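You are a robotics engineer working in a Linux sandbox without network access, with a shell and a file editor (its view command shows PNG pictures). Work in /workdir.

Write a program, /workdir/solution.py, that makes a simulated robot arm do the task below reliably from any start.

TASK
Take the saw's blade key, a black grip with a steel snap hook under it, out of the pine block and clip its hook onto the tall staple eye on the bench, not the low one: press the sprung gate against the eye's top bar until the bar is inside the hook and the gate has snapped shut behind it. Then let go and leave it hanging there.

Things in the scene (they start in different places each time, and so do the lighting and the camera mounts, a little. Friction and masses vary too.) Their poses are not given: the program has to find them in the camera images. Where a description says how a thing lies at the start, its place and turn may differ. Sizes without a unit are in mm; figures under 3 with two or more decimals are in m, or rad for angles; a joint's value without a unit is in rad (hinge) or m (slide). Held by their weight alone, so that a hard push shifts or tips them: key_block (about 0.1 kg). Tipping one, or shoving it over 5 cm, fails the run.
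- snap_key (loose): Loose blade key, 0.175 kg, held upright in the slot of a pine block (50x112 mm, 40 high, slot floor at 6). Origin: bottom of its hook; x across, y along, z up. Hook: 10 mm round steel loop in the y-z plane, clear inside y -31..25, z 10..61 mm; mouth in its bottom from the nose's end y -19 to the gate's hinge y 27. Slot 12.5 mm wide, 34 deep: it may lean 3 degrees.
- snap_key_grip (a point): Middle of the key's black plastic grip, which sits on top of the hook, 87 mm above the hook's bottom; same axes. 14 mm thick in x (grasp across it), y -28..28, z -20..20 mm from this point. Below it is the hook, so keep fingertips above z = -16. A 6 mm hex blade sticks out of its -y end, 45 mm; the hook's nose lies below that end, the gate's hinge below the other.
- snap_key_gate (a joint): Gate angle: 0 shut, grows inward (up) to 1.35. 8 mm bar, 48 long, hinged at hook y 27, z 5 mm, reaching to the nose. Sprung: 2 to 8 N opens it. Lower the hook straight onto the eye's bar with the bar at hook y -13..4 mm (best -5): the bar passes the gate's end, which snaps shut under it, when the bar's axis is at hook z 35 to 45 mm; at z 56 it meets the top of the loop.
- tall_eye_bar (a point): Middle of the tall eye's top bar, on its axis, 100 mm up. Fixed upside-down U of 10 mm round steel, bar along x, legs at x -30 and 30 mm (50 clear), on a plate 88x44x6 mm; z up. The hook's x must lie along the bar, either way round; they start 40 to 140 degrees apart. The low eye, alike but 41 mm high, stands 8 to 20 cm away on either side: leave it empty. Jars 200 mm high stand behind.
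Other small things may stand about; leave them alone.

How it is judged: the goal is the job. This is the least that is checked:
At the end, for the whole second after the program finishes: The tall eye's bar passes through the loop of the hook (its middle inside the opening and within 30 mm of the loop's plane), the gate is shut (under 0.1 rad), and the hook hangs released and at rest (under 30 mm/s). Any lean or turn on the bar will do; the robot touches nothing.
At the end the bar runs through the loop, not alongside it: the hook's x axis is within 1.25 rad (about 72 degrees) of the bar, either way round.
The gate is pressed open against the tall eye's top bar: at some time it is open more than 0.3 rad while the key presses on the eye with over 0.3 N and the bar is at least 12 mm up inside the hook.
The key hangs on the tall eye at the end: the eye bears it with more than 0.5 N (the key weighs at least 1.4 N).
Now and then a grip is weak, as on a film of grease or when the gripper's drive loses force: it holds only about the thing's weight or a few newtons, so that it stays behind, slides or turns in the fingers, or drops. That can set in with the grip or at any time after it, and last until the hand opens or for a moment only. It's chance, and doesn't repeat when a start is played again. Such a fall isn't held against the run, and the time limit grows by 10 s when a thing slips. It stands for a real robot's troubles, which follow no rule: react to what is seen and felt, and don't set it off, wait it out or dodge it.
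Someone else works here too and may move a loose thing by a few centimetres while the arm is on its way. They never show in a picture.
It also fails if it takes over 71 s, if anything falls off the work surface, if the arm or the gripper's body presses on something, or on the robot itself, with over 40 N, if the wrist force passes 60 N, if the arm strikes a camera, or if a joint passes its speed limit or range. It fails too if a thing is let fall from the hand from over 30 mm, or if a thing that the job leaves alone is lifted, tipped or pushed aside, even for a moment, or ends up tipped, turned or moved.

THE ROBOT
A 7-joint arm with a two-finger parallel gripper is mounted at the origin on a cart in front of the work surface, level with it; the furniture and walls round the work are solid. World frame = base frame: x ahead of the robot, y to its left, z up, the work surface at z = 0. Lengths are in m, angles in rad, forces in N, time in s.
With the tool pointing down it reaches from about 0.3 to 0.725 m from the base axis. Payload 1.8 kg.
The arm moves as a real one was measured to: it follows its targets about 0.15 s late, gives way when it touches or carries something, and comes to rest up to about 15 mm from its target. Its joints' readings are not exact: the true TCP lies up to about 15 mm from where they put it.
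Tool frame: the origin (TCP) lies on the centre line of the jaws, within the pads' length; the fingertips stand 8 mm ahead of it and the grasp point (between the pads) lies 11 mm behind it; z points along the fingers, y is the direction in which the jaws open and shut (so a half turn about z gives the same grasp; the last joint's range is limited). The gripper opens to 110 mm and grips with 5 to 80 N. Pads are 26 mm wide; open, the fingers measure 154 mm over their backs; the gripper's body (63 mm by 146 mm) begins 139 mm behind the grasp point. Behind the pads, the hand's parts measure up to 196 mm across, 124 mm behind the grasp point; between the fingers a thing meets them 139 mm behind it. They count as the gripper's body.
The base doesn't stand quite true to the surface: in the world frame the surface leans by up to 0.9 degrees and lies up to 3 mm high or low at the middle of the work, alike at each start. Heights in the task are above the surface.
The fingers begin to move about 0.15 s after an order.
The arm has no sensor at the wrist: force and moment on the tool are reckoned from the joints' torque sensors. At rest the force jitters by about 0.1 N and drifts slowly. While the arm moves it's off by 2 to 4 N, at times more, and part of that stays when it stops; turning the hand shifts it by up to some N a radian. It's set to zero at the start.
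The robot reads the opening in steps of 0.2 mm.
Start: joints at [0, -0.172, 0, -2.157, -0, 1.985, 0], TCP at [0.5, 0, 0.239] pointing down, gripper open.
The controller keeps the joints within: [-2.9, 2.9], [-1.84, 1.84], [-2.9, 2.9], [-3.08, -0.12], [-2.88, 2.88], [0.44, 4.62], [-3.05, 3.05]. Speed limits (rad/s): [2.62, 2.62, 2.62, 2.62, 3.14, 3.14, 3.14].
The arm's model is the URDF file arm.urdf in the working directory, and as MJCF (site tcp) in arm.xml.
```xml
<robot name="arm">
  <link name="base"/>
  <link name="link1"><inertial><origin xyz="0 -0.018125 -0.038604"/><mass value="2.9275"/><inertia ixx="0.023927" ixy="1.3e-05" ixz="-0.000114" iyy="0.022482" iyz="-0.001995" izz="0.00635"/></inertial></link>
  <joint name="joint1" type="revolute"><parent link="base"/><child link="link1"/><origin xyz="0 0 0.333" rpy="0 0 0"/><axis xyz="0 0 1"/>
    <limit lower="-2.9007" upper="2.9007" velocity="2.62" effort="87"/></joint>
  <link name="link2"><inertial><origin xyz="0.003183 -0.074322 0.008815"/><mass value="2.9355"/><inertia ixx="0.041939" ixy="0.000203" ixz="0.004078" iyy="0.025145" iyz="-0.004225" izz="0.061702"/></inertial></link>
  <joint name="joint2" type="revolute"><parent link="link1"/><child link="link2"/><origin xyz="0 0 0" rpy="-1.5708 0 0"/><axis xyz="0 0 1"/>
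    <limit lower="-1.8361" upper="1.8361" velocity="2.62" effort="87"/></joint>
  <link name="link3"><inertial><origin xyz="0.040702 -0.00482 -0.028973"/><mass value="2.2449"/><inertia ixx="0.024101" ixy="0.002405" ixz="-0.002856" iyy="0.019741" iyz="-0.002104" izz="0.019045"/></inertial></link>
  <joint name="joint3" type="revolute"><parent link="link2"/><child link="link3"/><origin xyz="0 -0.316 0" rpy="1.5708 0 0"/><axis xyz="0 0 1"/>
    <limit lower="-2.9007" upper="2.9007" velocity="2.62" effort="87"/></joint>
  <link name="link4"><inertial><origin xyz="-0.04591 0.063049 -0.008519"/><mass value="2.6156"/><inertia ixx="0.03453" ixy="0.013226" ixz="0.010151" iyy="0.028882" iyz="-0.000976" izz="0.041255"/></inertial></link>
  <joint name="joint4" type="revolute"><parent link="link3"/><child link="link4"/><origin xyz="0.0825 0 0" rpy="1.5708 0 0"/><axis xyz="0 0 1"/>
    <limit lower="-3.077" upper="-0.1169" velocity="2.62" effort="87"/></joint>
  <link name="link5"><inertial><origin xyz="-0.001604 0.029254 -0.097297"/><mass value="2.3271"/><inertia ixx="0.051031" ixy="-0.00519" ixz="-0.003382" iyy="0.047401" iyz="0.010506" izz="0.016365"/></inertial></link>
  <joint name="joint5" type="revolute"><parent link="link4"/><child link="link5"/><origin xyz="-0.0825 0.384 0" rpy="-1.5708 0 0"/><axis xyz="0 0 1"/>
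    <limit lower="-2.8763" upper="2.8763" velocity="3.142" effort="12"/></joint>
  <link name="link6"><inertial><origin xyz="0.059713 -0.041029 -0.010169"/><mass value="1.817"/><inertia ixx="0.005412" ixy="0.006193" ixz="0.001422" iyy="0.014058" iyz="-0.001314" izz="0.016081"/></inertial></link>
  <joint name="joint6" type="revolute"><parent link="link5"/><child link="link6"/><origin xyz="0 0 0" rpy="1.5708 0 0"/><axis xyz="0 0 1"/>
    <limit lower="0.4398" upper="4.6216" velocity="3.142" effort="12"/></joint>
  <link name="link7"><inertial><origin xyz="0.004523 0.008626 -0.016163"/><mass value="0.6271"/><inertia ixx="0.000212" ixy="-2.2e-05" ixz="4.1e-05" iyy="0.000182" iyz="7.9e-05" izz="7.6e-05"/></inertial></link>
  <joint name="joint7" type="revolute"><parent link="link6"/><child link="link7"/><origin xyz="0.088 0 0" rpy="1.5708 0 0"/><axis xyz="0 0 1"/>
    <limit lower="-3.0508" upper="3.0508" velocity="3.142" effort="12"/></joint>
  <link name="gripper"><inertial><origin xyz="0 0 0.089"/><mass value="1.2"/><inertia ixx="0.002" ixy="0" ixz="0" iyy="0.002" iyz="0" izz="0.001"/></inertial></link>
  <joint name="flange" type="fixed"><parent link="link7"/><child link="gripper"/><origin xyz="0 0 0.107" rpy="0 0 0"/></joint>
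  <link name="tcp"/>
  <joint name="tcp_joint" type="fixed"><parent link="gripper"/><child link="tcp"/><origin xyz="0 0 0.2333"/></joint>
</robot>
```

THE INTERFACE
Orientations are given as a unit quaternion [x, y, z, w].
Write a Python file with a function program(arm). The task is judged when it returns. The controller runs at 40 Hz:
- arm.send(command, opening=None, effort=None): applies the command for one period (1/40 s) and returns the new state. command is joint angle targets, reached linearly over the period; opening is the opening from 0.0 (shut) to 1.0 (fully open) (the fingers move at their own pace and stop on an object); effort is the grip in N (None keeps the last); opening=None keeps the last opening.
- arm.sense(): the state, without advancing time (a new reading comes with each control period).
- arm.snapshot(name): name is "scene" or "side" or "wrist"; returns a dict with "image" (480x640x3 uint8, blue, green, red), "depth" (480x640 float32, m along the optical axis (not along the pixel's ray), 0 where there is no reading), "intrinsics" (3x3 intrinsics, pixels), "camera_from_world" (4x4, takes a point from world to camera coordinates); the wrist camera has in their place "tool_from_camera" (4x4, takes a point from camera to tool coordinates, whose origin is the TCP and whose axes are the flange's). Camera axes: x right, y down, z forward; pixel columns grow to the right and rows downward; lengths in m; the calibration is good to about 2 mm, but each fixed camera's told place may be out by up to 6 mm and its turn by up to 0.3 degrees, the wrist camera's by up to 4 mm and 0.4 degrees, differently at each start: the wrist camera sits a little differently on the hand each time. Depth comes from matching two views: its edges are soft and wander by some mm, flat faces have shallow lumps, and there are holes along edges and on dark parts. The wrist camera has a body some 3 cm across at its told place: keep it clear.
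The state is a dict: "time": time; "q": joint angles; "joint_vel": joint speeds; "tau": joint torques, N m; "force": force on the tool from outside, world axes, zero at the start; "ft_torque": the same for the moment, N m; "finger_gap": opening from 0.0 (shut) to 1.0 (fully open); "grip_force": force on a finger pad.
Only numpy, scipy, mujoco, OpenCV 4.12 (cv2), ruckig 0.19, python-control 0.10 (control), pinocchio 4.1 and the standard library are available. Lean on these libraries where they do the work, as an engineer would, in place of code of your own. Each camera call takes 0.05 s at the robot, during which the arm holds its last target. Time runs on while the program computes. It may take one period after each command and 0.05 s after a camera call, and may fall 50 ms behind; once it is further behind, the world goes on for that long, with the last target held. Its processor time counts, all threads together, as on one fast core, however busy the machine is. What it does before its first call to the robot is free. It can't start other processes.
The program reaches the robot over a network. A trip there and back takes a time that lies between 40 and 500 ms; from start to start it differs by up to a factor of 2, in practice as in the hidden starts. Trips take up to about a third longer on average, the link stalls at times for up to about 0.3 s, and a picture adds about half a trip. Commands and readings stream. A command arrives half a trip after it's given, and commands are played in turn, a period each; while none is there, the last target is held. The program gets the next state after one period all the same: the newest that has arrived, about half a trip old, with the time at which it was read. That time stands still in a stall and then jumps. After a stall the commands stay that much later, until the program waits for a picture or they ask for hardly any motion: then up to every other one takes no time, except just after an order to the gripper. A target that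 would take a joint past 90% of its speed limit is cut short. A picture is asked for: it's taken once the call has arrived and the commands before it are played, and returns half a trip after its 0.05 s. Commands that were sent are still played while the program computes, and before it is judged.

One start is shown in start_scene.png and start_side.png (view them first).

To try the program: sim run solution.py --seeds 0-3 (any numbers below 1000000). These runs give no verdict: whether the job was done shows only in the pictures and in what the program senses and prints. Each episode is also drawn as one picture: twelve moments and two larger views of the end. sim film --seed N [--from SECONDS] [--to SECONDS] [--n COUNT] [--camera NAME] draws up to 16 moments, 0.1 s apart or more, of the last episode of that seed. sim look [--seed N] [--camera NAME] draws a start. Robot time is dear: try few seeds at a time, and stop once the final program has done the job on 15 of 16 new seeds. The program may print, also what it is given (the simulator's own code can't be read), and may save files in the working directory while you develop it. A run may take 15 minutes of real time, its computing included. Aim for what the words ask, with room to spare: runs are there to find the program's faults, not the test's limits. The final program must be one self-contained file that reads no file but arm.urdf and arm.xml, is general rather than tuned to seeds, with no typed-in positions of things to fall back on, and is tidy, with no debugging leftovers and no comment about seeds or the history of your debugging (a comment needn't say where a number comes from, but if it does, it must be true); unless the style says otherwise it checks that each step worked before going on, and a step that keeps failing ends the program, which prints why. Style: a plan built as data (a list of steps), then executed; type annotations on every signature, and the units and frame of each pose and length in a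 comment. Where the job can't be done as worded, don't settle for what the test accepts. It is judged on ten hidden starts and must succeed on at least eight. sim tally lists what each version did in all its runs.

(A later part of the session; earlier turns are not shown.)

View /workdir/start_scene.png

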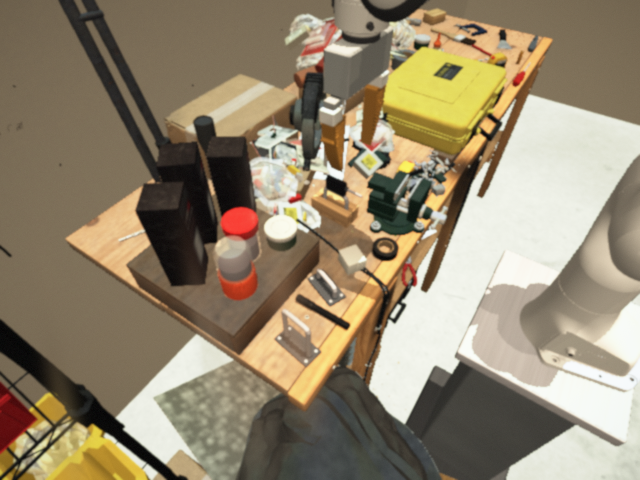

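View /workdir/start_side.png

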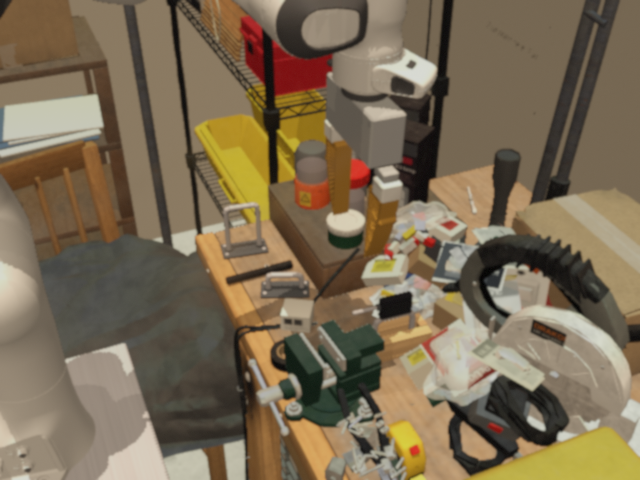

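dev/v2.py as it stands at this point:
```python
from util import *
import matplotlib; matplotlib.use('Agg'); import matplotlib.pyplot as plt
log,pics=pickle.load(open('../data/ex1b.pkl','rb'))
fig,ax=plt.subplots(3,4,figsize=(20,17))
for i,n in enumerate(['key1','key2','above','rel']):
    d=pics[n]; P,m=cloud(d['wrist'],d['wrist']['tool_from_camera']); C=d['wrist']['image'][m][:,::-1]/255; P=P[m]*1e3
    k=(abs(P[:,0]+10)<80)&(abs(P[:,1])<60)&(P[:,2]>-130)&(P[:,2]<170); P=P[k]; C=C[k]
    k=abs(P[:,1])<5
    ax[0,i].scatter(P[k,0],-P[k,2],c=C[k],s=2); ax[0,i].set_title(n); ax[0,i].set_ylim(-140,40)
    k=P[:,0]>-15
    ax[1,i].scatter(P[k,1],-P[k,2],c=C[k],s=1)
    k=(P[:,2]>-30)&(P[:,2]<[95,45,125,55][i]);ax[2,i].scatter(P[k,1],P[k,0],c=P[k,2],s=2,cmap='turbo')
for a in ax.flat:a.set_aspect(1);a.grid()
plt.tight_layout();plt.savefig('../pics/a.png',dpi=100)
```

```bash
cd /workdir; cat > solution.py <<'E'
"""Take the blade key out of its block and clip its snap hook onto the tall staple eye.

Units: metres, radians, newtons and seconds. A pose is a 4x4 matrix; a_from_b takes points from
frame b to frame a, and a pose without such a name is in the world frame. Frames:
  world  the robot's base as the joint readings place it: x ahead, y left, z up
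  tool   origin at the TCP, z along the fingers, y along the jaws' travel
  key    origin at the bottom of the hook, x across it, y from nose to hinge, z up to the grip
  eye    origin in the middle of the top bar, x along the bar, z up
  block  origin in the middle of its underside, y along the slot, z up

Key, eye and block are found by fitting their shapes to depth pictures. The hook is lined up on
the bar from wrist pictures that show both, so errors of the joint readings cancel.
"""
from __future__ import annotations

import itertools
from dataclasses import dataclass, field
from typing import Any, Callable, Iterable, Sequence

import cv2
import mujoco
import numpy as np
import ruckig
from scipy import ndimage
from scipy.optimize import least_squares
from scipy.spatial import cKDTree
from scipy.spatial.transform import Rotation

Array = np.ndarray

# The robot
PERIOD = 1 / 40                 # s
TIME_LIMIT = 71.0               # s
SLIP_ALLOWANCE = 10.0           # s, added to the limit after a slip
JOINT_LOW = np.array([-2.9, -1.84, -2.9, -3.08, -2.88, 0.44, -3.05])    # rad
JOINT_HIGH = np.array([2.9, 1.84, 2.9, -0.12, 2.88, 4.62, 3.05])        # rad
REACH = (0.3, 0.725)            # m from the base axis
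JOINT_STIFFNESS = np.diag([40.0, 30, 50, 25, 35, 25, 10])               # N m/rad
HAND_STIFFNESS = np.diag([400.0, 400, 400, 15, 15, 15])                 # N/m, N m/rad
JOINT_FRICTION = np.array([0.7, 0.7, 0.6, 0.42, 0.5, 0.7, 0.3])         # N m
JOINT_SAG = np.array([0.0, -0.7, 0.0, 0.55, 0.0, 0.15, 0.0])            # N m
MAX_GAP = 0.110                 # m between the pads
FINGERTIP = 0.008               # m, tool z
PAD_HALF_WIDTH = 0.013          # m, along tool x
GRIP_FORCE = 50.0               # N

# The things
GRIP_TOP = 0.107                # m, key z
SLOT_FLOOR = 0.006              # m, block z
BLOCK_HEIGHT = 0.040            # m
HOOK_MIDDLE = -0.003            # m, key y
BAR_HEIGHT = 0.100              # m, the bar's axis above the bench
ROD = 0.005                     # m, radius of the hook's and the eye's steel
BAR_ENTRY = -0.005              # m, key y at which the bar should meet the gate
BAR_WAITING = -0.022            # m, key z of the bar's axis while lining up
BAR_PAST_GATE = 0.048           # m, key z of the bar's axis beyond which the gate is free
BAR_HOME = 0.056                # m, key z of the bar's axis at the top of the loop

# How far a fit may stray from its guess: x, y, z (m), then turns about them (rad); own frame
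ANY_POSE = np.array([0.05, 0.05, 0.05, 0.5, 0.5, 0.5])
ON_BENCH = np.array([0.05, 0.05, 0.05, 0.002, 0.002, 0.5])
IN_SLOT = np.array([0.05, 0.05, 0.05, 0.5, 0.005, 0.5])
FLAT_ON_PADS = np.array([0.001, 0.05, 0.05, 0.5, 0.001, 0.001])


class Fault(Exception):
    """A step did not do what it should."""


class GripFault(Fault):
    """The key is not, or no longer, firmly in the hand."""


# ---------------------------------------------------------------------------------- geometry

def pose(position: Sequence[float] = (0, 0, 0), turn: Sequence[float] = (0, 0, 0)) -> Array:
    """Pose from a position (m) and a rotation vector (rad), both in the parent frame."""
    result = np.eye(4)
    result[:3, :3] = Rotation.from_rotvec(turn).as_matrix()
    result[:3, 3] = position
    return result


def transform(a_from_b: Array, points: Array) -> Array:
    """Points (m) of frame b, in frame a."""
    return points @ a_from_b[:3, :3].T + a_from_b[:3, 3]


def relative(a: Array, b: Array) -> Array:
    """Pose b in the frame of pose a."""
    return np.linalg.solve(a, b)


def difference(goal: Array, start: Array) -> Array:
    """Shift (m) and rotation vector (rad) from one pose to another, in their parent's axes."""
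    turn = Rotation.from_matrix(goal[:3, :3] @ start[:3, :3].T).as_rotvec()
    return np.concatenate([goal[:3, 3] - start[:3, 3], turn])


def close(a: Array, b: Array, length: float, angle: float) -> bool:
    """Whether two poses agree to within a length (m) and an angle (rad)."""
    error = difference(a, b)
    return bool(np.linalg.norm(error[:3]) < length and np.linalg.norm(error[3:]) < angle)


def raised(start: Array, height: float) -> Array:
    """A world pose moved up by a height (m)."""
    return pose((0, 0, height)) @ start


def heading(start: Array) -> float:
    """Angle (rad) of a world pose's x axis about the vertical."""
    return float(np.arctan2(start[1, 0], start[0, 0]))


def pointing_down(position: Sequence[float], yaw: float) -> Array:
    """Tool pose at a world position (m), fingers down, x axis at a heading (rad)."""
    return pose(position, (0, 0, yaw)) @ pose(turn=(np.pi, 0, 0))


def thinned(points: Array, cell: float) -> Array:
    """One of the points (m) for each cube of the given edge (m)."""
    index = np.floor(points / cell).astype(np.int64) @ np.array([1 << 40, 1 << 20, 1])
    return points[np.unique(index, return_index=True)[1]]


class Shape:
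    """A rigid body as a signed distance grid and surface samples, in m in its own frame."""

    CELL = 0.0015       # m
    MARGIN = 0.024      # m of grid round the body

    def __init__(self, rods: Sequence[tuple] = (), boxes: Sequence[tuple] = ()) -> None:
        """rods: (corner points, radius); boxes: (centre, half sizes, edge radius); all in mm."""
        corners = np.vstack([np.add(line, s * r) for line, r in rods for s in (-1, 1)]
                            + [np.add(c, np.multiply(s, h)) for c, h, _ in boxes for s in (-1, 1)])
        self.low = corners.min(0) / 1000 - self.MARGIN
        self.high = corners.max(0) / 1000 + self.MARGIN
        axes = [np.arange(low, high, self.CELL) for low, high in zip(self.low, self.high)]
        nodes = np.stack(np.meshgrid(*axes, indexing="ij"), -1)
        mm = nodes * 1000
        nearest = np.full(nodes.shape[:3], np.inf)
        for line, radius in rods:
            for a, b in itertools.pairwise(np.array(line, float)):
                along = np.clip((mm - a) @ (b - a) / np.sum((b - a) ** 2), 0, 1)[..., None]
                nearest = np.minimum(nearest, np.linalg.norm(mm - a - along * (b - a), axis=-1) - radius)
        for centre, half, radius in boxes:
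            out = np.abs(mm - centre) - half + radius
            nearest = np.minimum(nearest, np.linalg.norm(np.maximum(out, 0), axis=-1)
                                 + np.minimum(out.max(-1), 0) - radius)
        self.grid = nearest / 1000
        skin = np.abs(self.grid) < self.CELL / 2
        normals = np.stack(np.gradient(self.grid), -1)[skin]
        self.normals = normals / (np.linalg.norm(normals, axis=1, keepdims=True) + 1e-12)
        self.surface = nodes[skin] - self.normals * self.grid[skin][:, None]

    def distance(self, at: Array, points: Array) -> Array:
        """Signed distance (m, capped far away) of world points from the body at a world pose."""
        index = (transform(np.linalg.inv(at), points) - self.low) / self.CELL
        return ndimage.map_coordinates(self.grid, index.T, order=1, mode="nearest")

    def near(self, at: Array, points: Array, reach: float) -> Array:
        """Mask of the world points within a reach (m) of the body at a world pose."""
        local = transform(np.linalg.inv(at), points)
        mask = np.all((local > self.low) & (local < self.high), axis=1)
        mask[mask] = self.distance(at, points[mask]) < reach
        return mask

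    def fit(self, points: Array, guess: Array, freedom: Array,
            reaches: Sequence[float] = (0.012, 0.004)) -> Array:
        """World pose that lays the surface on the world points within ever smaller reaches (m)."""
        def residuals(change: Array, chosen: Array, scale: float) -> Array:
            misfit = self.distance(guess @ pose(change[:3], change[3:]), chosen) / scale
            return np.concatenate([misfit / (1 + misfit ** 2) ** 0.25, change / freedom])

        change = np.zeros(6)
        for reach in reaches:
            chosen = points[self.near(guess @ pose(change[:3], change[3:]), points, reach)]
            if len(chosen) < 20:
                break
            change = least_squares(residuals, change, x_scale=ANY_POSE / 10, max_nfev=15, ftol=1e-4,
                                   args=(chosen[::len(chosen) // 600 + 1], reach / 4)).x
        return guess @ pose(change[:3], change[3:])


GATE_ROD = ([(0, 27, 5), (0, -17, 5)], 4)
HOOK_ROD = ([(0, -24, 5), (0, -30, 7), (0, -36, 15), (0, -36, 56), (0, -33, 63), (0, -26, 66),
             (0, 20, 66), (0, 27, 63), (0, 30, 56), (0, 30, 10), (0, 27, 5)], 5)
BLADE_ROD = ([(0, -28, 91), (0, -70, 91)], 3)
KEY = Shape([HOOK_ROD, GATE_ROD, BLADE_ROD], [((0, 0, 87), (7, 28, 20), 3)])
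GATE = Shape([GATE_ROD])
EYE = Shape([([(-30, 0, -95), (-30, 0, -4), (-26, 0, 0), (26, 0, 0), (30, 0, -4), (30, 0, -95)], 5)],
            [((0, 0, -97), (44, 22, 3), 0)])
BLOCK = Shape(boxes=[((side * 15.6, 0, 20), (9.4, 56, 20), 0) for side in (-1, 1)]
              + [((0, side * 49, 20), (25, 7, 20), 0) for side in (-1, 1)])
KEY_OUTLINE = thinned(KEY.surface, 0.008)       # m, key frame


def inside_hand(points: Array, gap: float, margin: float) -> Array:
    """Mask of the points (m, tool frame) within a margin (m) of the hand, open by a gap (m)."""
    x, y, back = np.abs(points[:, 0]), np.abs(points[:, 1]), FINGERTIP - points[:, 2]
    thickness = np.clip(0.004 + back / 2, 0.004, 0.043)
    fingers = ((back > -margin) & (back < 0.16) & (x < PAD_HALF_WIDTH + margin)
               & (y > gap / 2 - margin) & (y < gap / 2 + thickness + margin))
    body = (back > 0.125 - margin) & (back < 0.25) & (x < 0.035 + margin) & (y < 0.098 + margin)
    wrist_and_camera = (back > 0.195 - margin) & (back < 0.42) & (np.hypot(x, y) < 0.1 + margin)
    return fingers | body | wrist_and_camera


# ------------------------------------------------------------------------------------ vision

class View:
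    """A depth picture as world points (m), without the hand and the smear along edges."""

    def __init__(self, shot: dict, camera: Array, tool: Array, gap: float) -> None:
        """camera and tool are world poses, gap (m) is the fingers' opening."""
        self.camera, self.tool, self.lens = camera, tool, shot["intrinsics"]
        depth = shot["depth"]
        square = np.ones((3, 3), np.uint8)
        self.nearest = cv2.erode(np.where(depth > 0, depth, np.float32(np.inf)), square)
        smooth = cv2.dilate(depth, square) - self.nearest < 16 * depth / self.lens[0, 0]
        rows, columns = np.nonzero(smooth & (depth > 0) & (depth < 1.5))
        rays = np.column_stack([columns, rows, np.ones_like(rows)]) @ np.linalg.inv(self.lens).T
        points = transform(camera, rays * depth[rows, columns, None])
        points = points[(np.hypot(points[:, 0], points[:, 1]) < REACH[1] + 0.1)
                        & (points[:, 2] > -0.04) & (points[:, 2] < 0.45)]
        self.with_hand = points
        points = points[~inside_hand(transform(np.linalg.inv(tool), points), gap, 0.003)]
        self.bench = self._fit_bench(points[::20])      # z = bench @ (x, y, 1)
        self.points = points[self.height(points) > 0.003]

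    @staticmethod
    def _fit_bench(points: Array) -> Array:
        """Plane through the commonest level near z = 0 of the world points (m)."""
        counts, edges = np.histogram(points[:, 2], np.arange(-0.025, 0.025, 0.004))
        plane = np.array([0, 0, edges[counts.argmax()] + 0.002])
        ground = np.column_stack([points[:, :2], np.ones(len(points))])
        for band in (0.006, 0.003, 0.002):
            level = np.abs(points[:, 2] - ground @ plane) < band
            plane = np.linalg.lstsq(ground[level], points[level, 2], rcond=None)[0]
        return plane

    def height(self, points: Array) -> Array:
        """Height (m) of world points above the bench."""
        return points[..., 2] - points[..., :2] @ self.bench[:2] - self.bench[2]

    def level(self, x: float, y: float, height: float, yaw: float) -> Array:
        """World pose square to the bench over world x, y (m), at a height (m) and heading (rad)."""
        return (pose((x, y, self.bench @ (x, y, 1) + height), (self.bench[1], -self.bench[0], 0))
                @ pose(turn=(0, 0, yaw)))

    def evidence(self, shape: Shape, at: Array) -> tuple[float, float]:
        """Areas (cm^2) of a body at a world pose that are seen, and that are seen to be absent."""
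        camera_from_shape = relative(self.camera, at)
        points = transform(camera_from_shape, shape.surface)
        normals = shape.normals @ camera_from_shape[:3, :3].T
        facing = -np.sum(normals * points, axis=1) / np.linalg.norm(points, axis=1)
        columns, rows, _ = np.round(self.lens @ (points / points[:, 2:]).T).astype(int)
        shown = ((facing > 0.5) & (rows >= 0) & (rows < self.nearest.shape[0])
                 & (columns >= 0) & (columns < self.nearest.shape[1]))
        beyond = self.nearest[rows[shown], columns[shown]] - points[shown, 2]
        area = facing[shown] * (100 * shape.CELL) ** 2
        return (float(area[np.abs(beyond) < 0.004].sum()),
                float(area[(beyond > 0.005) & np.isfinite(beyond)].sum()))

    def locate(self, shape: Shape, guesses: Iterable[Array], freedom: Array, least: float) -> Array | None:
        """Best world pose fitted from the guesses; None unless the least area (cm^2) confirms it."""
        best, best_score = None, least
        for guess in guesses:
            fitted = shape.fit(self.points, guess, freedom)
            seen, absent = self.evidence(shape, fitted)
            if absent < 0.2 * seen and seen - 2 * absent > best_score:
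                best, best_score = fitted, seen - 2 * absent
        return best

    def ridges(self, height: float, below: float) -> list[tuple[float, float, float]]:
        """World x, y (m) and heading (rad) of thin crests at a height (m) or a little below (m)."""
        cell = 0.003    # m
        radius = np.hypot(self.points[:, 0], self.points[:, 1])
        points = self.points[(radius > REACH[0]) & (radius < REACH[1]) & (self.points[:, 0] > 0)]
        heights = self.height(points)
        points, heights = points[heights < 0.22], heights[heights < 0.22]
        cells = tuple(((points[:, :2] + (0, REACH[1])) / cell).astype(int).T)
        relief = np.zeros((int(REACH[1] / cell) + 1, int(2 * REACH[1] / cell) + 1))
        np.maximum.at(relief, cells, heights)
        relief = ndimage.grey_closing(relief, 3)
        crests = ((ndimage.white_tophat(relief, 9) > 0.03)
                  & (relief > height - below) & (relief < height + 0.01))
        labels, count = ndimage.label(crests, np.ones((3, 3)))
        found = []
        for label in range(1, count + 1):
            spots = (np.argwhere(labels == label) + 0.5) * cell - (0, REACH[1])
            middle = spots.mean(0)
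            axes = np.linalg.svd(spots - middle)[2]
            length, width = np.ptp((spots - middle) @ axes.T, axis=0)
            if 0.035 < length < 0.11 and width < 0.025:
                found.append((*middle, float(np.arctan2(axes[0, 1], axes[0, 0]))))
        return found

    def standing_key(self) -> Array | None:
        """World pose of the key if it stands in its block."""
        guesses = [self.level(x, y, SLOT_FLOOR, yaw + side * np.pi / 2)
                   for x, y, yaw in self.ridges(SLOT_FLOOR + GRIP_TOP, 0.008) for side in (-1, 1)]
        return self.locate(KEY, guesses, IN_SLOT, 5.0)

    def fallen_key(self, known: Array) -> Array | None:
        """World pose of the key, sought among whatever is new against known world points (m)."""
        points = thinned(self.points[self.height(self.points) < 0.2], 0.002)
        new = points[cKDTree(known).query(points, distance_upper_bound=0.006)[0] > 0.006]
        tree, guesses = cKDTree(new), []
        crowds = tree.query_ball_point(new, 0.05, return_length=True)
        centre = KEY.surface.mean(0)
        for _ in range(3):
            if not np.any(crowds > 150):
                break
            clump = tree.query_ball_point(new[crowds.argmax()], 0.085)
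            crowds[clump] = 0
            middle = new[clump].mean(0)
            plane = pose(middle)
            plane[:3, :3] = np.linalg.svd(new[clump] - middle, full_matrices=False)[2][::-1].T
            plane[:3, 0] *= np.linalg.det(plane[:3, :3])
            fits = [KEY.fit(new[clump][::4], plane @ pose(turn=(0, flip, 0)) @ pose(turn=(spin, 0, 0))
                            @ pose(-centre), 4 * ANY_POSE, (0.05, 0.012))
                    for flip in (0, np.pi) for spin in np.arange(8) * np.pi / 4]
            guesses += sorted(fits, key=lambda at: np.subtract(*self.evidence(KEY, at)))[-3:]
        return self.locate(KEY, guesses, ANY_POSE, 8.0)


# ------------------------------------------------------------------------------------ motion

class Kinematics:
    """The arm's model. Joint angles in rad, tool poses in the world frame."""

    def __init__(self) -> None:
        self.model = mujoco.MjModel.from_xml_path("arm.xml")
        self.data = mujoco.MjData(self.model)

    def tool(self, q: Array) -> Array:
        self.data.qpos[:] = q
        mujoco.mj_kinematics(self.model, self.data)
        site, result = self.data.site("tcp"), np.eye(4)
        result[:3, :3], result[:3, 3] = site.xmat.reshape(3, 3), site.xpos
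        return result

    def jacobian(self, q: Array, back: float = 0.0) -> Array:
        """World Jacobian of the point that lies a length (m) behind the TCP."""
        point = transform(self.tool(q), np.array([0, 0, -back]))
        mujoco.mj_comPos(self.model, self.data)
        result = np.zeros((6, 7))
        mujoco.mj_jac(self.model, self.data, result[:3], result[3:], point, self.model.body("gripper").id)
        return result

    def give(self, q: Array, torque: Array) -> Array:
        """Offset of the joint targets (rad) that makes the arm exert a torque (N m)."""
        flange = self.jacobian(q, 0.2333)
        return np.linalg.solve(JOINT_STIFFNESS + flange.T @ HAND_STIFFNESS @ flange, torque)

    def follow(self, goal: Array, q: Array) -> Array | None:
        """Joint angles near q that put the tool at a nearby goal; None if out of range."""
        for _ in range(8):
            error = difference(goal, self.tool(q))
            if np.abs(error).max() < 2e-5:
                return q if np.all((q > JOINT_LOW + 0.03) & (q < JOINT_HIGH - 0.03)) else None
            q = q + np.linalg.pinv(self.jacobian(q)) @ error
        return None

    def solve(self, goal: Array, near: Array) -> Array | None:
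        """Joint angles for any tool pose, elbow up, well within range and closest to near."""
        weights = np.array([1, 1, 1, 0.3, 0.3, 0.3])
        upright = np.diag([0, 0, 0.003, 0, 0.001, 0, 0])
        solutions = []
        for wrist in (-2.2, 0.0, 2.2):
            seed = np.array([np.arctan2(goal[1, 3], goal[0, 3]), 0, 0, -2.2, 0, 2.2, wrist])
            result = least_squares(
                lambda q: np.concatenate([-weights * difference(goal, self.tool(q)), upright @ q]), seed,
                lambda q: np.vstack([weights[:, None] * self.jacobian(q), upright]),
                bounds=(JOINT_LOW + 0.12, JOINT_HIGH - 0.12), max_nfev=30)
            if close(goal, self.tool(result.x), 0.003, 0.02):
                solutions.append(self.follow(goal, result.x))
        return min((q for q in solutions if q is not None),
                   key=lambda q: np.linalg.norm(q - near), default=None)


class Robot:
    """Guarded motion with the joints' friction and sag made up for, and pictures taken at rest."""

    def __init__(self, arm: Any) -> None:
        self.model = Kinematics()
        self.arm = arm
        self.state = arm.sense()
        self.goal = self.state["q"].copy()      # rad, where the joints should be
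        self.sliding = np.zeros(7)              # -1..1, the way each joint last moved
        self.trim = np.zeros(7)                 # rad, learnt offset of the targets
        self.lag = 0.3                          # s from a command to the reading that shows it
        self.camera_shift = np.eye(4)           # tool frame, corrects the wrist camera's told place
        self.holding = False

    @property
    def tool(self) -> Array:
        """World pose of the tool as read."""
        return self.model.tool(self.state["q"])

    @property
    def gap(self) -> float:
        """Opening (m) between the pads."""
        return self.state["finger_gap"] * MAX_GAP

    def _tick(self, gap: float | None = None) -> None:
        """One control period; a gap (m) is an order to the fingers."""
        give = self.model.give(self.goal, JOINT_SAG + JOINT_FRICTION * self.sliding)
        target = np.clip(self.goal + self.trim + give, JOINT_LOW, JOINT_HIGH)
        self.state = self.arm.send(target, None if gap is None else gap / MAX_GAP,
                                   None if gap is None else GRIP_FORCE)

    def _slide(self, step: Array) -> None:
        """Turn the friction allowance the way of a joint step (rad)."""
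        self.sliding = np.clip(self.sliding + np.clip(step / 0.001, -0.4, 0.4), -1, 1)

    def wait(self, duration: float) -> None:
        for _ in range(round(duration / PERIOD)):
            self._tick()

    def rest(self) -> None:
        """Wait until the commands have been played and the readings show the arm standing."""
        self.wait(self.lag)
        earlier = self.state
        for _ in range(round(2.0 / PERIOD)):
            self._tick()
            if self.state["time"] - earlier["time"] > 0.09:
                if close(self.tool, self.model.tool(earlier["q"]), 0.0004, 0.003):
                    return
                earlier = self.state

    def _run(self, path: Callable[[float], Array | None], length: float, speed: float,
             acceleration: float, force_limit: float) -> None:
        """Follow joint angles path(0..1), limits in the length's unit; stop on a push (N) or a drop."""
        if length < 1e-4:
            return
        request, profile = ruckig.InputParameter(1), ruckig.Trajectory(1)
        request.target_position = [length]
        request.max_velocity, request.max_acceleration = [speed], [acceleration]
        request.max_jerk = [6 * acceleration]
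        ruckig.Ruckig(1).calculate(request, profile)
        unloaded = push = self.state["force"]
        for time in np.arange(PERIOD, profile.duration + PERIOD, PERIOD):
            q = path(profile.at_time(min(time, profile.duration))[0][0] / length)
            if q is None:
                raise Fault("the move leaves the joints' range")
            self._slide(q - self.goal)
            self.goal = q
            self._tick()
            push = 0.7 * push + 0.3 * self.state["force"]
            if np.linalg.norm(push - unloaded) > force_limit:
                self._give_way()
                raise Fault(f"the hand met more than {force_limit:.0f} N")
            if self.holding and self.gap < 0.005:
                self.rest()
                raise GripFault("the key fell out of the hand")

    def _give_way(self) -> None:
        """Take the target back to where the arm was last read."""
        for q in np.linspace(self.goal, self.state["q"], 5)[1:]:
            self.goal, self.sliding = q, self.sliding / 2
            self._tick()
        self.rest()

    def swing(self, end: Array) -> None:
        """Move through free space to joint angles (rad)."""
        start = self.goal
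        length = np.max(np.abs(end - start) * (1, 1, 1, 1, 0.6, 0.6, 0.4))
        self._run(lambda share: start + share * (end - start), length, 0.55, 1.2, 20.0)

    def line(self, end: Array, speed: float, force_limit: float = 15.0) -> None:
        """Move the tool straight to a world pose at a speed (m/s), stopping at a force (N)."""
        start = self.model.tool(self.goal)
        change = difference(end, start)

        def path(share: float) -> Array | None:
            between = pose(turn=share * change[3:]) @ start
            between[:3, 3] = start[:3, 3] + share * change[:3]
            return self.model.follow(between, self.goal)

        length = max(np.linalg.norm(change[:3]), 0.15 * np.linalg.norm(change[3:]))
        self._run(path, length, speed, 0.4, force_limit)

    def settle(self, tolerance: float) -> None:
        """Trim the targets until the tool reads within a tolerance (m) of its goal."""
        self.rest()
        for _ in range(3):
            if close(self.tool, self.model.tool(self.goal), tolerance, 10 * tolerance):
                return
            error = np.clip(self.goal - self.state["q"], -0.02, 0.02)
            for _ in range(5):
                self.trim += error / 5
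                self._slide(error / 5)
                self._tick()
            self.rest()

    def fingers(self, gap: float) -> None:
        """Order an opening (m) without waiting for it."""
        self._tick(gap)

    def await_fingers(self) -> None:
        """Wait until the fingers have stopped."""
        self.wait(self.lag + 0.2)
        for _ in range(20):
            earlier, gap = self.state, self.gap
            self.wait(0.1)
            if self.state["time"] > earlier["time"] and abs(self.gap - gap) < 0.0005:
                return

    def look(self, camera: str = "wrist") -> View:
        """Take a picture; the arm must be at rest."""
        for _ in range(3):
            before = self.tool
            shot = self.arm.snapshot(camera)
            self._tick()
            if close(before, self.tool, 0.001, 0.005):
                break
            self.rest()
        place = (self.tool @ self.camera_shift @ shot["tool_from_camera"] if camera == "wrist"
                 else np.linalg.inv(shot["camera_from_world"]))
        return View(shot, place, self.tool, self.gap)

    def calibrate(self) -> None:
        """Time the link, and centre the wrist camera's picture between the open fingers."""
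        started = self.state["time"]
        shot = self.arm.snapshot("wrist")
        self.lag = float(np.clip(self.arm.sense()["time"] - started, 0.2, 0.6))
        view = View(shot, self.tool @ shot["tool_from_camera"], self.tool, self.gap)
        x, y, z = transform(np.linalg.inv(self.tool), view.with_hand).T
        pads = [y[(np.abs(x) < 0.007) & (z > -0.08) & (z < -0.02) & (np.abs(side * y - self.gap / 2) < 0.01)]
                for side in (-1, 1)]
        if min(map(len, pads)) < 50:
            raise Fault("the wrist camera does not show the fingers")
        self.camera_shift = pose((0, -np.mean([np.median(pad) for pad in pads]), 0))


# ------------------------------------------------------------------------------------- the job

@dataclass(frozen=True)
class Grasp:
    """A way to hold the key."""
    key_from_tool: Array
    width: float        # m between the pads when shut on the key
    opening: float      # m between the pads on the way in and out
    freedom: Array      # how the key can shift in this hold


def grip_grasps() -> list[Grasp]:
    """Holds across the plastic grip, best first; the fingertips stay clear of the hook."""
    return [Grasp(pose((0, -0.003, 0.093), (pitch, 0, 0)) @ pointing_down((0, 0, -0.011), yaw),
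                  0.014, opening, FLAT_ON_PADS)
            for pitch in (0.0, 0.5, -0.5) for opening in (0.06, 0.034) for yaw in (np.pi / 2, -np.pi / 2)]


def hook_grasps() -> list[Grasp]:
    """Holds across the hook's two sides for a key that lies flat, slanting in from its grip end."""
    grasps = []
    for depth, slant, along, face, yaw in itertools.product(
            (0.011, 0.005), (0.6, 0.35), (0.042, 0.03), (1, -1), (0, np.pi)):
        # The fingertips' leading corner lies at depth (m) beyond the hook's plane, at key z along.
        corner = pose((-face * depth, HOOK_MIDDLE, along), (0, face * (np.pi / 2 - slant), 0))
        tool = corner @ pointing_down((face * PAD_HALF_WIDTH, 0, FINGERTIP), yaw)
        grasps.append(Grasp(tool, 0.076, 0.096, ANY_POSE))
    return grasps


@dataclass
class Job:
    """What is known so far. Poses are in the world frame, points in m."""
    robot: Robot
    deadline: float = TIME_LIMIT
    surroundings: Array = field(default_factory=lambda: np.zeros((0, 3)))
    eye_guesses: list[Array] = field(default_factory=list)
    eye: Array | None = None
    key: Array | None = None
    block: Array | None = None
    view: View | None = None                # the latest wrist picture
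    grasp: Grasp | None = None
    tool_from_key: Array | None = None      # as last seen in the hand
    eye_from_hook: Array | None = None      # turn of the key on the bar, origin where they cross

    def look(self) -> View:
        self.view = self.robot.look()
        return self.view

    def remember(self, view: View) -> None:
        """Add what a picture shows, except the key, to the surroundings."""
        points = thinned(np.vstack([self.surroundings, view.points]), 0.003)
        self.surroundings = points[~KEY.near(self.key, points, 0.009)]

    def bar_in_key(self) -> Array:
        """Where the bar's axis crosses the hook's plane (m, key frame)."""
        bar = relative(self.key, self.eye)
        return bar[:3, 3] - bar[:3, 0] * bar[0, 3] / bar[0, 0]

    def threaded(self) -> bool:
        """Whether the bar runs through the hook's loop."""
        bar = relative(self.key, self.eye)
        if abs(bar[0, 0]) < 0.35 or abs(bar[0, 3]) > 0.03:
            return False
        _, y, z = self.bar_in_key()
        return bool(-0.031 < y < 0.025 and 0.01 < z < 0.064)

    def clear(self, tools: Iterable[Array], gap: float, margin: float, carrying: bool = False) -> bool:
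        """Whether the hand, open by a gap (m), keeps a margin (m) from things at all tool poses."""
        for tool in tools:
            points = self.surroundings[self.surroundings[:, 2] > tool[2, 3] - 0.15]
            hits = inside_hand(transform(np.linalg.inv(tool), points), gap, margin)
            if carrying:
                hits |= KEY.near(tool @ self.tool_from_key, points, margin)
            if hits.sum() > 3:
                return False
        return True

    def travel(self, end: Array, gap: float) -> None:
        """Go to a tool pose, over the top of whatever stands between; gap (m) is the opening."""
        robot, model = self.robot, self.robot.model
        start = model.tool(robot.goal)
        lower = min(start[2, 3], end[2, 3])
        for cruise in lower + np.arange(0, 0.3, 0.025):     # m, world z of the TCP
            up, over = (raised(tool, max(cruise - tool[2, 3], 0)) for tool in (start, end))
            first, last = model.follow(up, robot.goal), model.solve(over, robot.goal)
            if first is None or last is None or model.follow(end, last) is None:
                continue
            if self.clear(map(model.tool, np.linspace(first, last, 16)[1:-1]), gap, 0.014, robot.holding):
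                robot.line(up, 0.2)
                robot.swing(last)
                robot.line(end, 0.15)
                return
        raise Fault("there is no free way to the next place")

    def look_down_on(self, point: Array, yaw: float) -> View:
        """Take a wrist picture from above a world point (m), the tool at a heading (rad)."""
        self.travel(pointing_down((point[0], point[1], 0.22), yaw), self.robot.gap)
        self.robot.rest()
        return self.look()

    def hook_on_bar(self, eye_from_hook: Array, tool_from_key: Array, depth: float) -> Array:
        """Tool pose that brings the bar's axis to a depth (m, key z) in the hook."""
        return self.eye @ eye_from_hook @ pose((0, -BAR_ENTRY, -depth)) @ np.linalg.inv(tool_from_key)

    def way_onto_bar(self, tool_from_key: Array, grasp: Grasp) -> Array | None:
        """The most upright turn of the hook on the bar (eye frame) that the hand can reach."""
        robot = self.robot
        for lean in (0.0, 0.3):
            options = []
            for yaw, side in itertools.product((0, np.pi), (-1, 1) if lean else (0,)):
                way = pose(turn=(0, 0, yaw)) @ pose((side * 0.008, 0, 0), (0, side * lean, 0))
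                above, home = (self.hook_on_bar(way, tool_from_key, z) for z in (BAR_WAITING, BAR_HOME))
                if home[2, 2] > -0.5 or not self.clear([above, home], grasp.width + 0.016, 0.003):
                    continue
                q = robot.model.solve(above, robot.goal)
                if q is not None and robot.model.follow(home, q) is not None:
                    options.append((np.linalg.norm(q - robot.goal), way))
            if options:
                return min(options, key=lambda option: option[0])[1]
        return None

    def choose_grasp(self) -> Grasp:
        """The first hold that the hand can get to, and in which it can then reach the bar."""
        model = self.robot.model
        corners = np.array([(x, y, FINGERTIP) for x in (-PAD_HALF_WIDTH, PAD_HALF_WIDTH) for y in (-0.04, 0.04)])
        for grasp in grip_grasps() + hook_grasps():
            tool = self.key @ grasp.key_from_tool
            before = tool @ pose((0, 0, -0.06))
            if tool[2, 2] > -0.6 or self.view.height(transform(tool, corners)).min() < -0.002:
                continue
            if not self.clear([tool, tool @ pose((0, 0, -0.03)), before], grasp.opening, 0.001):
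                continue
            q = model.solve(before, self.robot.goal)
            if (q is not None and model.follow(tool, q) is not None
                    and self.way_onto_bar(np.linalg.inv(grasp.key_from_tool), grasp) is not None):
                return grasp
        raise Fault("the key lies where the hand cannot take hold of it")

    def see_key(self, freedom: Array) -> bool:
        """Look again for the key near its last place; whether it was found."""
        view = self.look()
        key = view.locate(KEY, [self.key], freedom, 4.0)
        if key is None:
            key = view.standing_key()
        if key is not None:
            self.key = key
        return key is not None

    def see_held_key(self) -> bool:
        """Look where the key sits in the hand; whether it has kept its place there."""
        view, expected = self.look(), self.tool_from_key
        if self.robot.gap < 0.005:
            raise GripFault("the hand is empty")
        key = view.locate(KEY, [view.tool @ expected], self.grasp.freedom, 2.0)
        if key is None or not close(relative(view.tool, key), expected, 0.004, 0.06):
            guesses = [view.tool @ pose((0, 0, slide), (0, turn, 0)) @ expected
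                       for slide in (0, -0.015, 0.015) for turn in (0, -0.3, 0.3, -0.7, 0.7)]
            key = view.locate(KEY, guesses, self.grasp.freedom, 1.5)
        if key is None:
            raise GripFault("the key is not to be seen in the hand")
        self.key, self.tool_from_key = key, relative(view.tool, key)
        return close(np.linalg.inv(self.tool_from_key), np.linalg.inv(expected), 0.005, 0.1)

    def see_eye(self) -> None:
        """Place the eye anew in the latest picture."""
        eye = self.view.locate(EYE, [self.view.level(*self.eye[:2, 3], BAR_HEIGHT, heading(self.eye))],
                               ON_BENCH, 5.0)
        if eye is None:
            raise Fault("the tall eye is not to be seen")
        self.eye = eye


def survey(job: Job) -> None:
    """Find the key with the wrist camera, and likely places of the tall eye with a fixed one."""
    job.robot.calibrate()
    wrist, scene = job.look(), job.robot.look("scene")
    job.key = wrist.standing_key()
    places = [scene.level(x, y, BAR_HEIGHT, yaw) for x, y, yaw in scene.ridges(BAR_HEIGHT + ROD, 0.025)]
    if job.key is None:
        raise Fault("the key is not to be seen")
    job.remember(wrist)
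    places = [EYE.fit(scene.points, place, ON_BENCH) for place in places]
    job.eye_guesses = sorted(places, key=lambda place: np.subtract(*scene.evidence(EYE, place)))
    if not places:
        raise Fault("nothing in the scene looks like the tall eye")


def inspect_eye(job: Job) -> None:
    """Confirm the likeliest place of the tall eye from close above."""
    if not job.eye_guesses:
        raise Fault("no place is left to look for the tall eye")
    job.eye = job.eye_guesses.pop()
    view = job.look_down_on(job.eye[:3, 3], 0.0)
    job.remember(view)
    job.see_eye()


def free_hand(job: Job) -> None:
    """After a bad grip: stand the key back in its slot if it is still held, and open the hand."""
    robot = job.robot
    if robot.holding:
        try:
            stand_in_slot(job)
        except GripFault as fault:
            print(f"  while putting the key back: {fault}")
        let_go(job)


def stand_in_slot(job: Job) -> None:
    """Lower the held key into the block's slot."""
    robot = job.robot

    def tool_at(height: float) -> Array:
        """Tool pose with the hook's bottom at a height (m, block z) in line with the slot."""
        return job.block @ pose((0, -HOOK_MIDDLE, height)) @ np.linalg.inv(job.tool_from_key)

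    job.see_held_key()
    above = BLOCK_HEIGHT + 0.012
    job.travel(tool_at(above + 0.02), robot.gap)
    for _ in range(2):
        robot.settle(0.0015)
        job.see_held_key()
        block = job.view.locate(BLOCK, [job.block], ON_BENCH, 10.0)
        if block is None:
            raise Fault("the block is not to be seen")
        job.block = block
        robot.line(tool_at(above), 0.05)
    robot.settle(0.001)
    robot.line(tool_at(SLOT_FLOOR), 0.04, 10.0)
    robot.rest()
    job.see_held_key()
    if relative(job.block, job.key)[2, 3] > SLOT_FLOOR + 0.015:
        robot.line(tool_at(above), 0.05)
        robot.rest()
        raise Fault("the hook missed the slot")


def let_go(job: Job) -> None:
    """Open the fingers, first by a little so that they steady the key, and draw back."""
    robot = job.robot
    robot.holding = False
    robot.fingers(job.grasp.width + 0.004)
    robot.wait(0.6)
    robot.fingers(job.grasp.width + 0.026)
    robot.await_fingers()
    if robot.gap < job.grasp.width + 0.015:
        raise Fault("the fingers did not open")
    robot.line(robot.model.tool(robot.goal) @ pose((0, 0, -0.06)), 0.12)


def find_key(job: Job) -> None:
    """Make sure of the key's place if it has been handled; it may have fallen."""
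    if job.grasp is None:
        return
    robot = job.robot
    robot.fingers(MAX_GAP)
    here = robot.tool[:3, 3]
    for spot in (here, job.block[:3, 3], job.eye[:3, 3]):
        view = job.look_down_on(spot - (0.04, 0, 0), 0.0)
        key = view.standing_key()
        if key is None:
            key = view.fallen_key(job.surroundings)
        if key is not None:
            job.key = key
            job.remember(view)
            return
    raise Fault("the key is nowhere to be seen")


def grasp_key(job: Job) -> None:
    """Close in on the key, following it if it is moved, and grip it."""
    robot = job.robot
    grasp = job.choose_grasp()
    freedom = IN_SLOT if job.key[2, 2] > 0.99 else ANY_POSE
    back = pose((0, 0, -0.06))
    robot.fingers(grasp.opening)
    job.travel(job.key @ grasp.key_from_tool @ back, max(grasp.opening, robot.gap))
    for _ in range(4):
        robot.settle(0.004)
        planned = job.key
        if not job.see_key(freedom):
            job.grasp = grasp
            raise GripFault("the key is gone from its place")
        if not close(job.key, planned, 0.012, 0.15):
            job.surroundings = job.surroundings[~BLOCK.near(planned, job.surroundings, 0.012)]
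            job.remember(job.view)
            grasp = job.choose_grasp()
            robot.fingers(grasp.opening)
            robot.line(job.key @ grasp.key_from_tool @ back, 0.15)
            continue
        robot.line(job.key @ grasp.key_from_tool, 0.08, 12.0)
        robot.settle(0.0015)
        found = job.see_key(freedom)
        if found and close(job.key @ grasp.key_from_tool, robot.tool, 0.005, 0.08):
            break
        robot.line(robot.model.tool(robot.goal) @ back, 0.12)
    else:
        raise Fault("the fingers could not be set round the key")
    if freedom is IN_SLOT:
        block = job.view.locate(BLOCK, [job.view.level(*job.key[:2, 3], 0, heading(job.key))], ON_BENCH, 10.0)
        job.block = job.block if block is None else block
    job.grasp, job.tool_from_key = grasp, np.linalg.inv(grasp.key_from_tool)
    robot.fingers(0.0)
    robot.await_fingers()
    robot.holding = True
    if abs(robot.gap - grasp.width) > 0.006 or robot.state["grip_force"] < GRIP_FORCE / 2:
        let_go(job)
        raise GripFault("the fingers did not close firmly on the key")
    job.see_held_key()


def lift_key(job: Job) -> None:
    """Draw the key straight up out of the slot, and see that it came along."""
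    robot = job.robot
    robot.line(raised(robot.model.tool(robot.goal), BLOCK_HEIGHT + 0.012), 0.1)
    robot.rest()
    if not job.see_held_key():
        raise GripFault("the key slid in the fingers")


def line_up(job: Job) -> None:
    """Bring the gate to just above the bar, and correct by eye until it is in line."""
    robot = job.robot
    way = job.eye_from_hook = job.way_onto_bar(job.tool_from_key, job.grasp)
    if way is None:
        raise GripFault("the hook cannot be brought onto the bar as it is held")
    job.travel(job.hook_on_bar(way, job.tool_from_key, BAR_WAITING - 0.012), robot.gap)
    for attempt in range(4):
        robot.settle(0.002 if attempt else 0.005)
        if not job.see_held_key():
            raise GripFault("the key slid in the fingers")
        job.see_eye()
        miss = relative(job.key, job.eye @ way)[:3, 3] - (0, BAR_ENTRY, BAR_WAITING)
        if np.all(np.abs(miss) < (0.005, 0.0025, 0.005)):
            return
        robot.line(job.hook_on_bar(way, job.tool_from_key, BAR_WAITING), 0.05)
    raise Fault("the gate could not be lined up on the bar")


def press_on(job: Job) -> None:
    """Press the gate against the bar, stage by stage, until the bar lies at the top of the loop."""
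    robot = job.robot
    try:
        for depth in (0.014, 0.034, BAR_HOME - 0.003, BAR_HOME, BAR_HOME, BAR_HOME):
            _, y, z = job.bar_in_key()
            if z > BAR_HOME - 0.002:
                return
            sideways = y - BAR_ENTRY if z > BAR_PAST_GATE else 0.0
            advance = job.key[:3, :3] @ (0, sideways, z - depth)
            robot.line(pose(advance) @ robot.model.tool(robot.goal), 0.035, 22.0)
            robot.rest()
            firm = job.see_held_key()
            job.see_eye()
            if not firm:
                raise GripFault("the key gave way in the fingers")
            if not -0.02 < job.bar_in_key()[1] < 0.012:
                raise Fault("the bar is off the gate")
        raise Fault("the bar did not get past the gate")
    except Fault:
        if job.threaded() and job.bar_in_key()[2] > BAR_PAST_GATE:
            return
        retreat = job.key[:3, 2] * (job.bar_in_key()[2] - BAR_WAITING + 0.005)
        robot.line(pose(retreat) @ robot.model.tool(robot.goal), 0.05)
        robot.rest()
        raise


def check_hanging(job: Job) -> None:
    """From the side: the bar is in the loop, the gate is shut, and the key has stopped swinging."""
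    robot = job.robot
    along = job.eye[:3, 0] * np.sign(job.eye[:3, 0] @ job.eye[:3, 3])
    view = job.look_down_on(job.eye[:3, 3] - 0.07 * along, heading(robot.tool))
    job.see_eye()
    still = 0
    while still < 3:
        key = view.locate(KEY, [job.key], ANY_POSE, 5.0)
        if key is None:
            key = view.fallen_key(job.surroundings)
        if key is None:
            raise GripFault("the key is not to be seen on the eye")
        still = still + 1 if close(key, job.key, 0.001, 0.02) else 0
        job.key = key
        if robot.state["time"] > job.deadline - 2.5:
            print("  no time is left to watch the key come to rest")
            break
        view = job.look()
    if not job.threaded():
        raise GripFault("the bar is not in the hook")
    seen, absent = view.evidence(GATE, job.key)
    if absent > max(seen, 0.3):
        raise Fault("the gate is not shut")


@dataclass(frozen=True)
class Step:
    name: str
    action: Callable[[Job], None]
    retry_from: str                         # where to go on after a fault
    tries: int = 3
    skip_if_hooked: bool = False


PLAN = [
    Step("survey", survey, retry_from="survey"),
    Step("inspect eye", inspect_eye, retry_from="inspect eye"),
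    Step("free hand", free_hand, retry_from="free hand"),
    Step("find key", find_key, retry_from="find key", tries=2),
    Step("grasp", grasp_key, retry_from="grasp", tries=4, skip_if_hooked=True),
    Step("lift", lift_key, retry_from="free hand", skip_if_hooked=True),
    Step("line up", line_up, retry_from="line up", skip_if_hooked=True),
    Step("press on", press_on, retry_from="line up", skip_if_hooked=True),
    Step("let go", lambda job: let_go(job) if job.robot.holding else None, retry_from="let go"),
    Step("check", check_hanging, retry_from="check", tries=2),
]
AFTER_GRIP_FAULT = "free hand"


def program(arm: Any) -> None:
    """Carry out the plan; a step that keeps failing ends the program."""
    job = Job(Robot(arm))
    names = [step.name for step in PLAN]
    failures = dict.fromkeys(names, 0)
    index = 0
    while index < len(PLAN):
        step = PLAN[index]
        try:
            if not (step.skip_if_hooked and not job.robot.holding and job.threaded()):
                step.action(job)
            index += 1
        except Fault as fault:
            failures[step.name] += 1
            print(f"{job.robot.state['time']:.1f} s, {step.name}: {fault}")
            if failures[step.name] >= step.tries:
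                print(f"Giving up: '{step.name}' failed {step.tries} times.")
                return
            slipped = isinstance(fault, GripFault)
            if slipped:
                job.deadline = TIME_LIMIT + SLIP_ALLOWANCE
            index = names.index(AFTER_GRIP_FAULT if slipped else step.retry_from)
    print(f"{job.robot.state['time']:.1f} s: the key hangs on the tall eye.")
E
cat > dev/t0.py <<'E'
import sys,os,time,pickle,glob; os.chdir('/workdir'); sys.path.insert(0,'.')
t=time.time(); from solution import *; print('import',time.time()-t)
np.set_printoptions(precision=1,suppress=True,linewidth=200)
m=Kinematics()
def pp(T): return 'None' if T is None else f"{T[:3,3]*1e3} {Rotation.from_matrix(T[:3,:3]).as_euler('ZYX',degrees=True)}"
def view(d,n='wrist'):
    tool=m.tool(d['s']['q']); return View(d[n],tool@d[n]['tool_from_camera'] if n=='wrist' else np.linalg.inv(d[n]['camera_from_world']),tool,d['s']['finger_gap']*.11)
if __name__=='__main__':
  for f in sorted(glob.glob('data/g0*')):
    d=pickle.load(open(f,'rb')); t=time.time(); w=view(d); t1=time.time(); k=w.standing_key(); print(f,'key',pp(k),w.evidence(KEY,k),len(w.ridges(.113,.008)),w.bench*1e3,round(t1-t,2),round(time.time()-t1,2))
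    b=w.locate(BLOCK,[w.level(*k[:2,3],0,heading(k))],ON_BENCH,10); print('   key in block',pp(relative(b,k)),w.evidence(BLOCK,b))
    x,y,z=transform(np.linalg.inv(w.tool),w.with_hand).T
    print('   pads',[(len(p),round(np.median(p)*1e3,1)) for p in [y[(np.abs(x)<.007)&(z>-.08)&(z<-.02)&(np.abs(s*y-.055)<.01)] for s in(-1,1)]])
    s=view(d,'scene')
    for x,y,yaw in s.ridges(.105,.025):
        e=EYE.fit(s.points,s.level(x,y,.1,yaw),ON_BENCH); print('   eye?',np.array([x,y,yaw])*1e3,pp(e),np.array(s.evidence(EYE,e)))
  log,pics=pickle.load(open('data/ex1b.pkl','rb'))
  k=view(pics['start']).standing_key(); g=grip_grasps()[0]; e=pose((.43,.133,.104),(0,0,-.23))
  for n,d in pics.items():
    w=view(d)
    if n[:3]=='key' and n!='key3': k=w.locate(KEY,[k],IN_SLOT,4); print(n,pp(k),pp(relative(w.tool,k)),w.evidence(KEY,k))
    elif n[:3] not in('eye','sta'): k=w.locate(KEY,[w.tool@np.linalg.inv(g.key_from_tool)],ANY_POSE if n=='rel' else FLAT_ON_PADS,1); print(n,pp(relative(k,w.tool)),w.evidence(KEY,k))
    if n[:3] not in('key','sta','lif'): e=w.locate(EYE,[w.level(*e[:2,3],.1,heading(e))],ON_BENCH,4); print(n,'  eye',pp(e),w.evidence(EYE,e),w.bench*1e3,pp(relative(k,e)))
E
python dev/t0.py
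```

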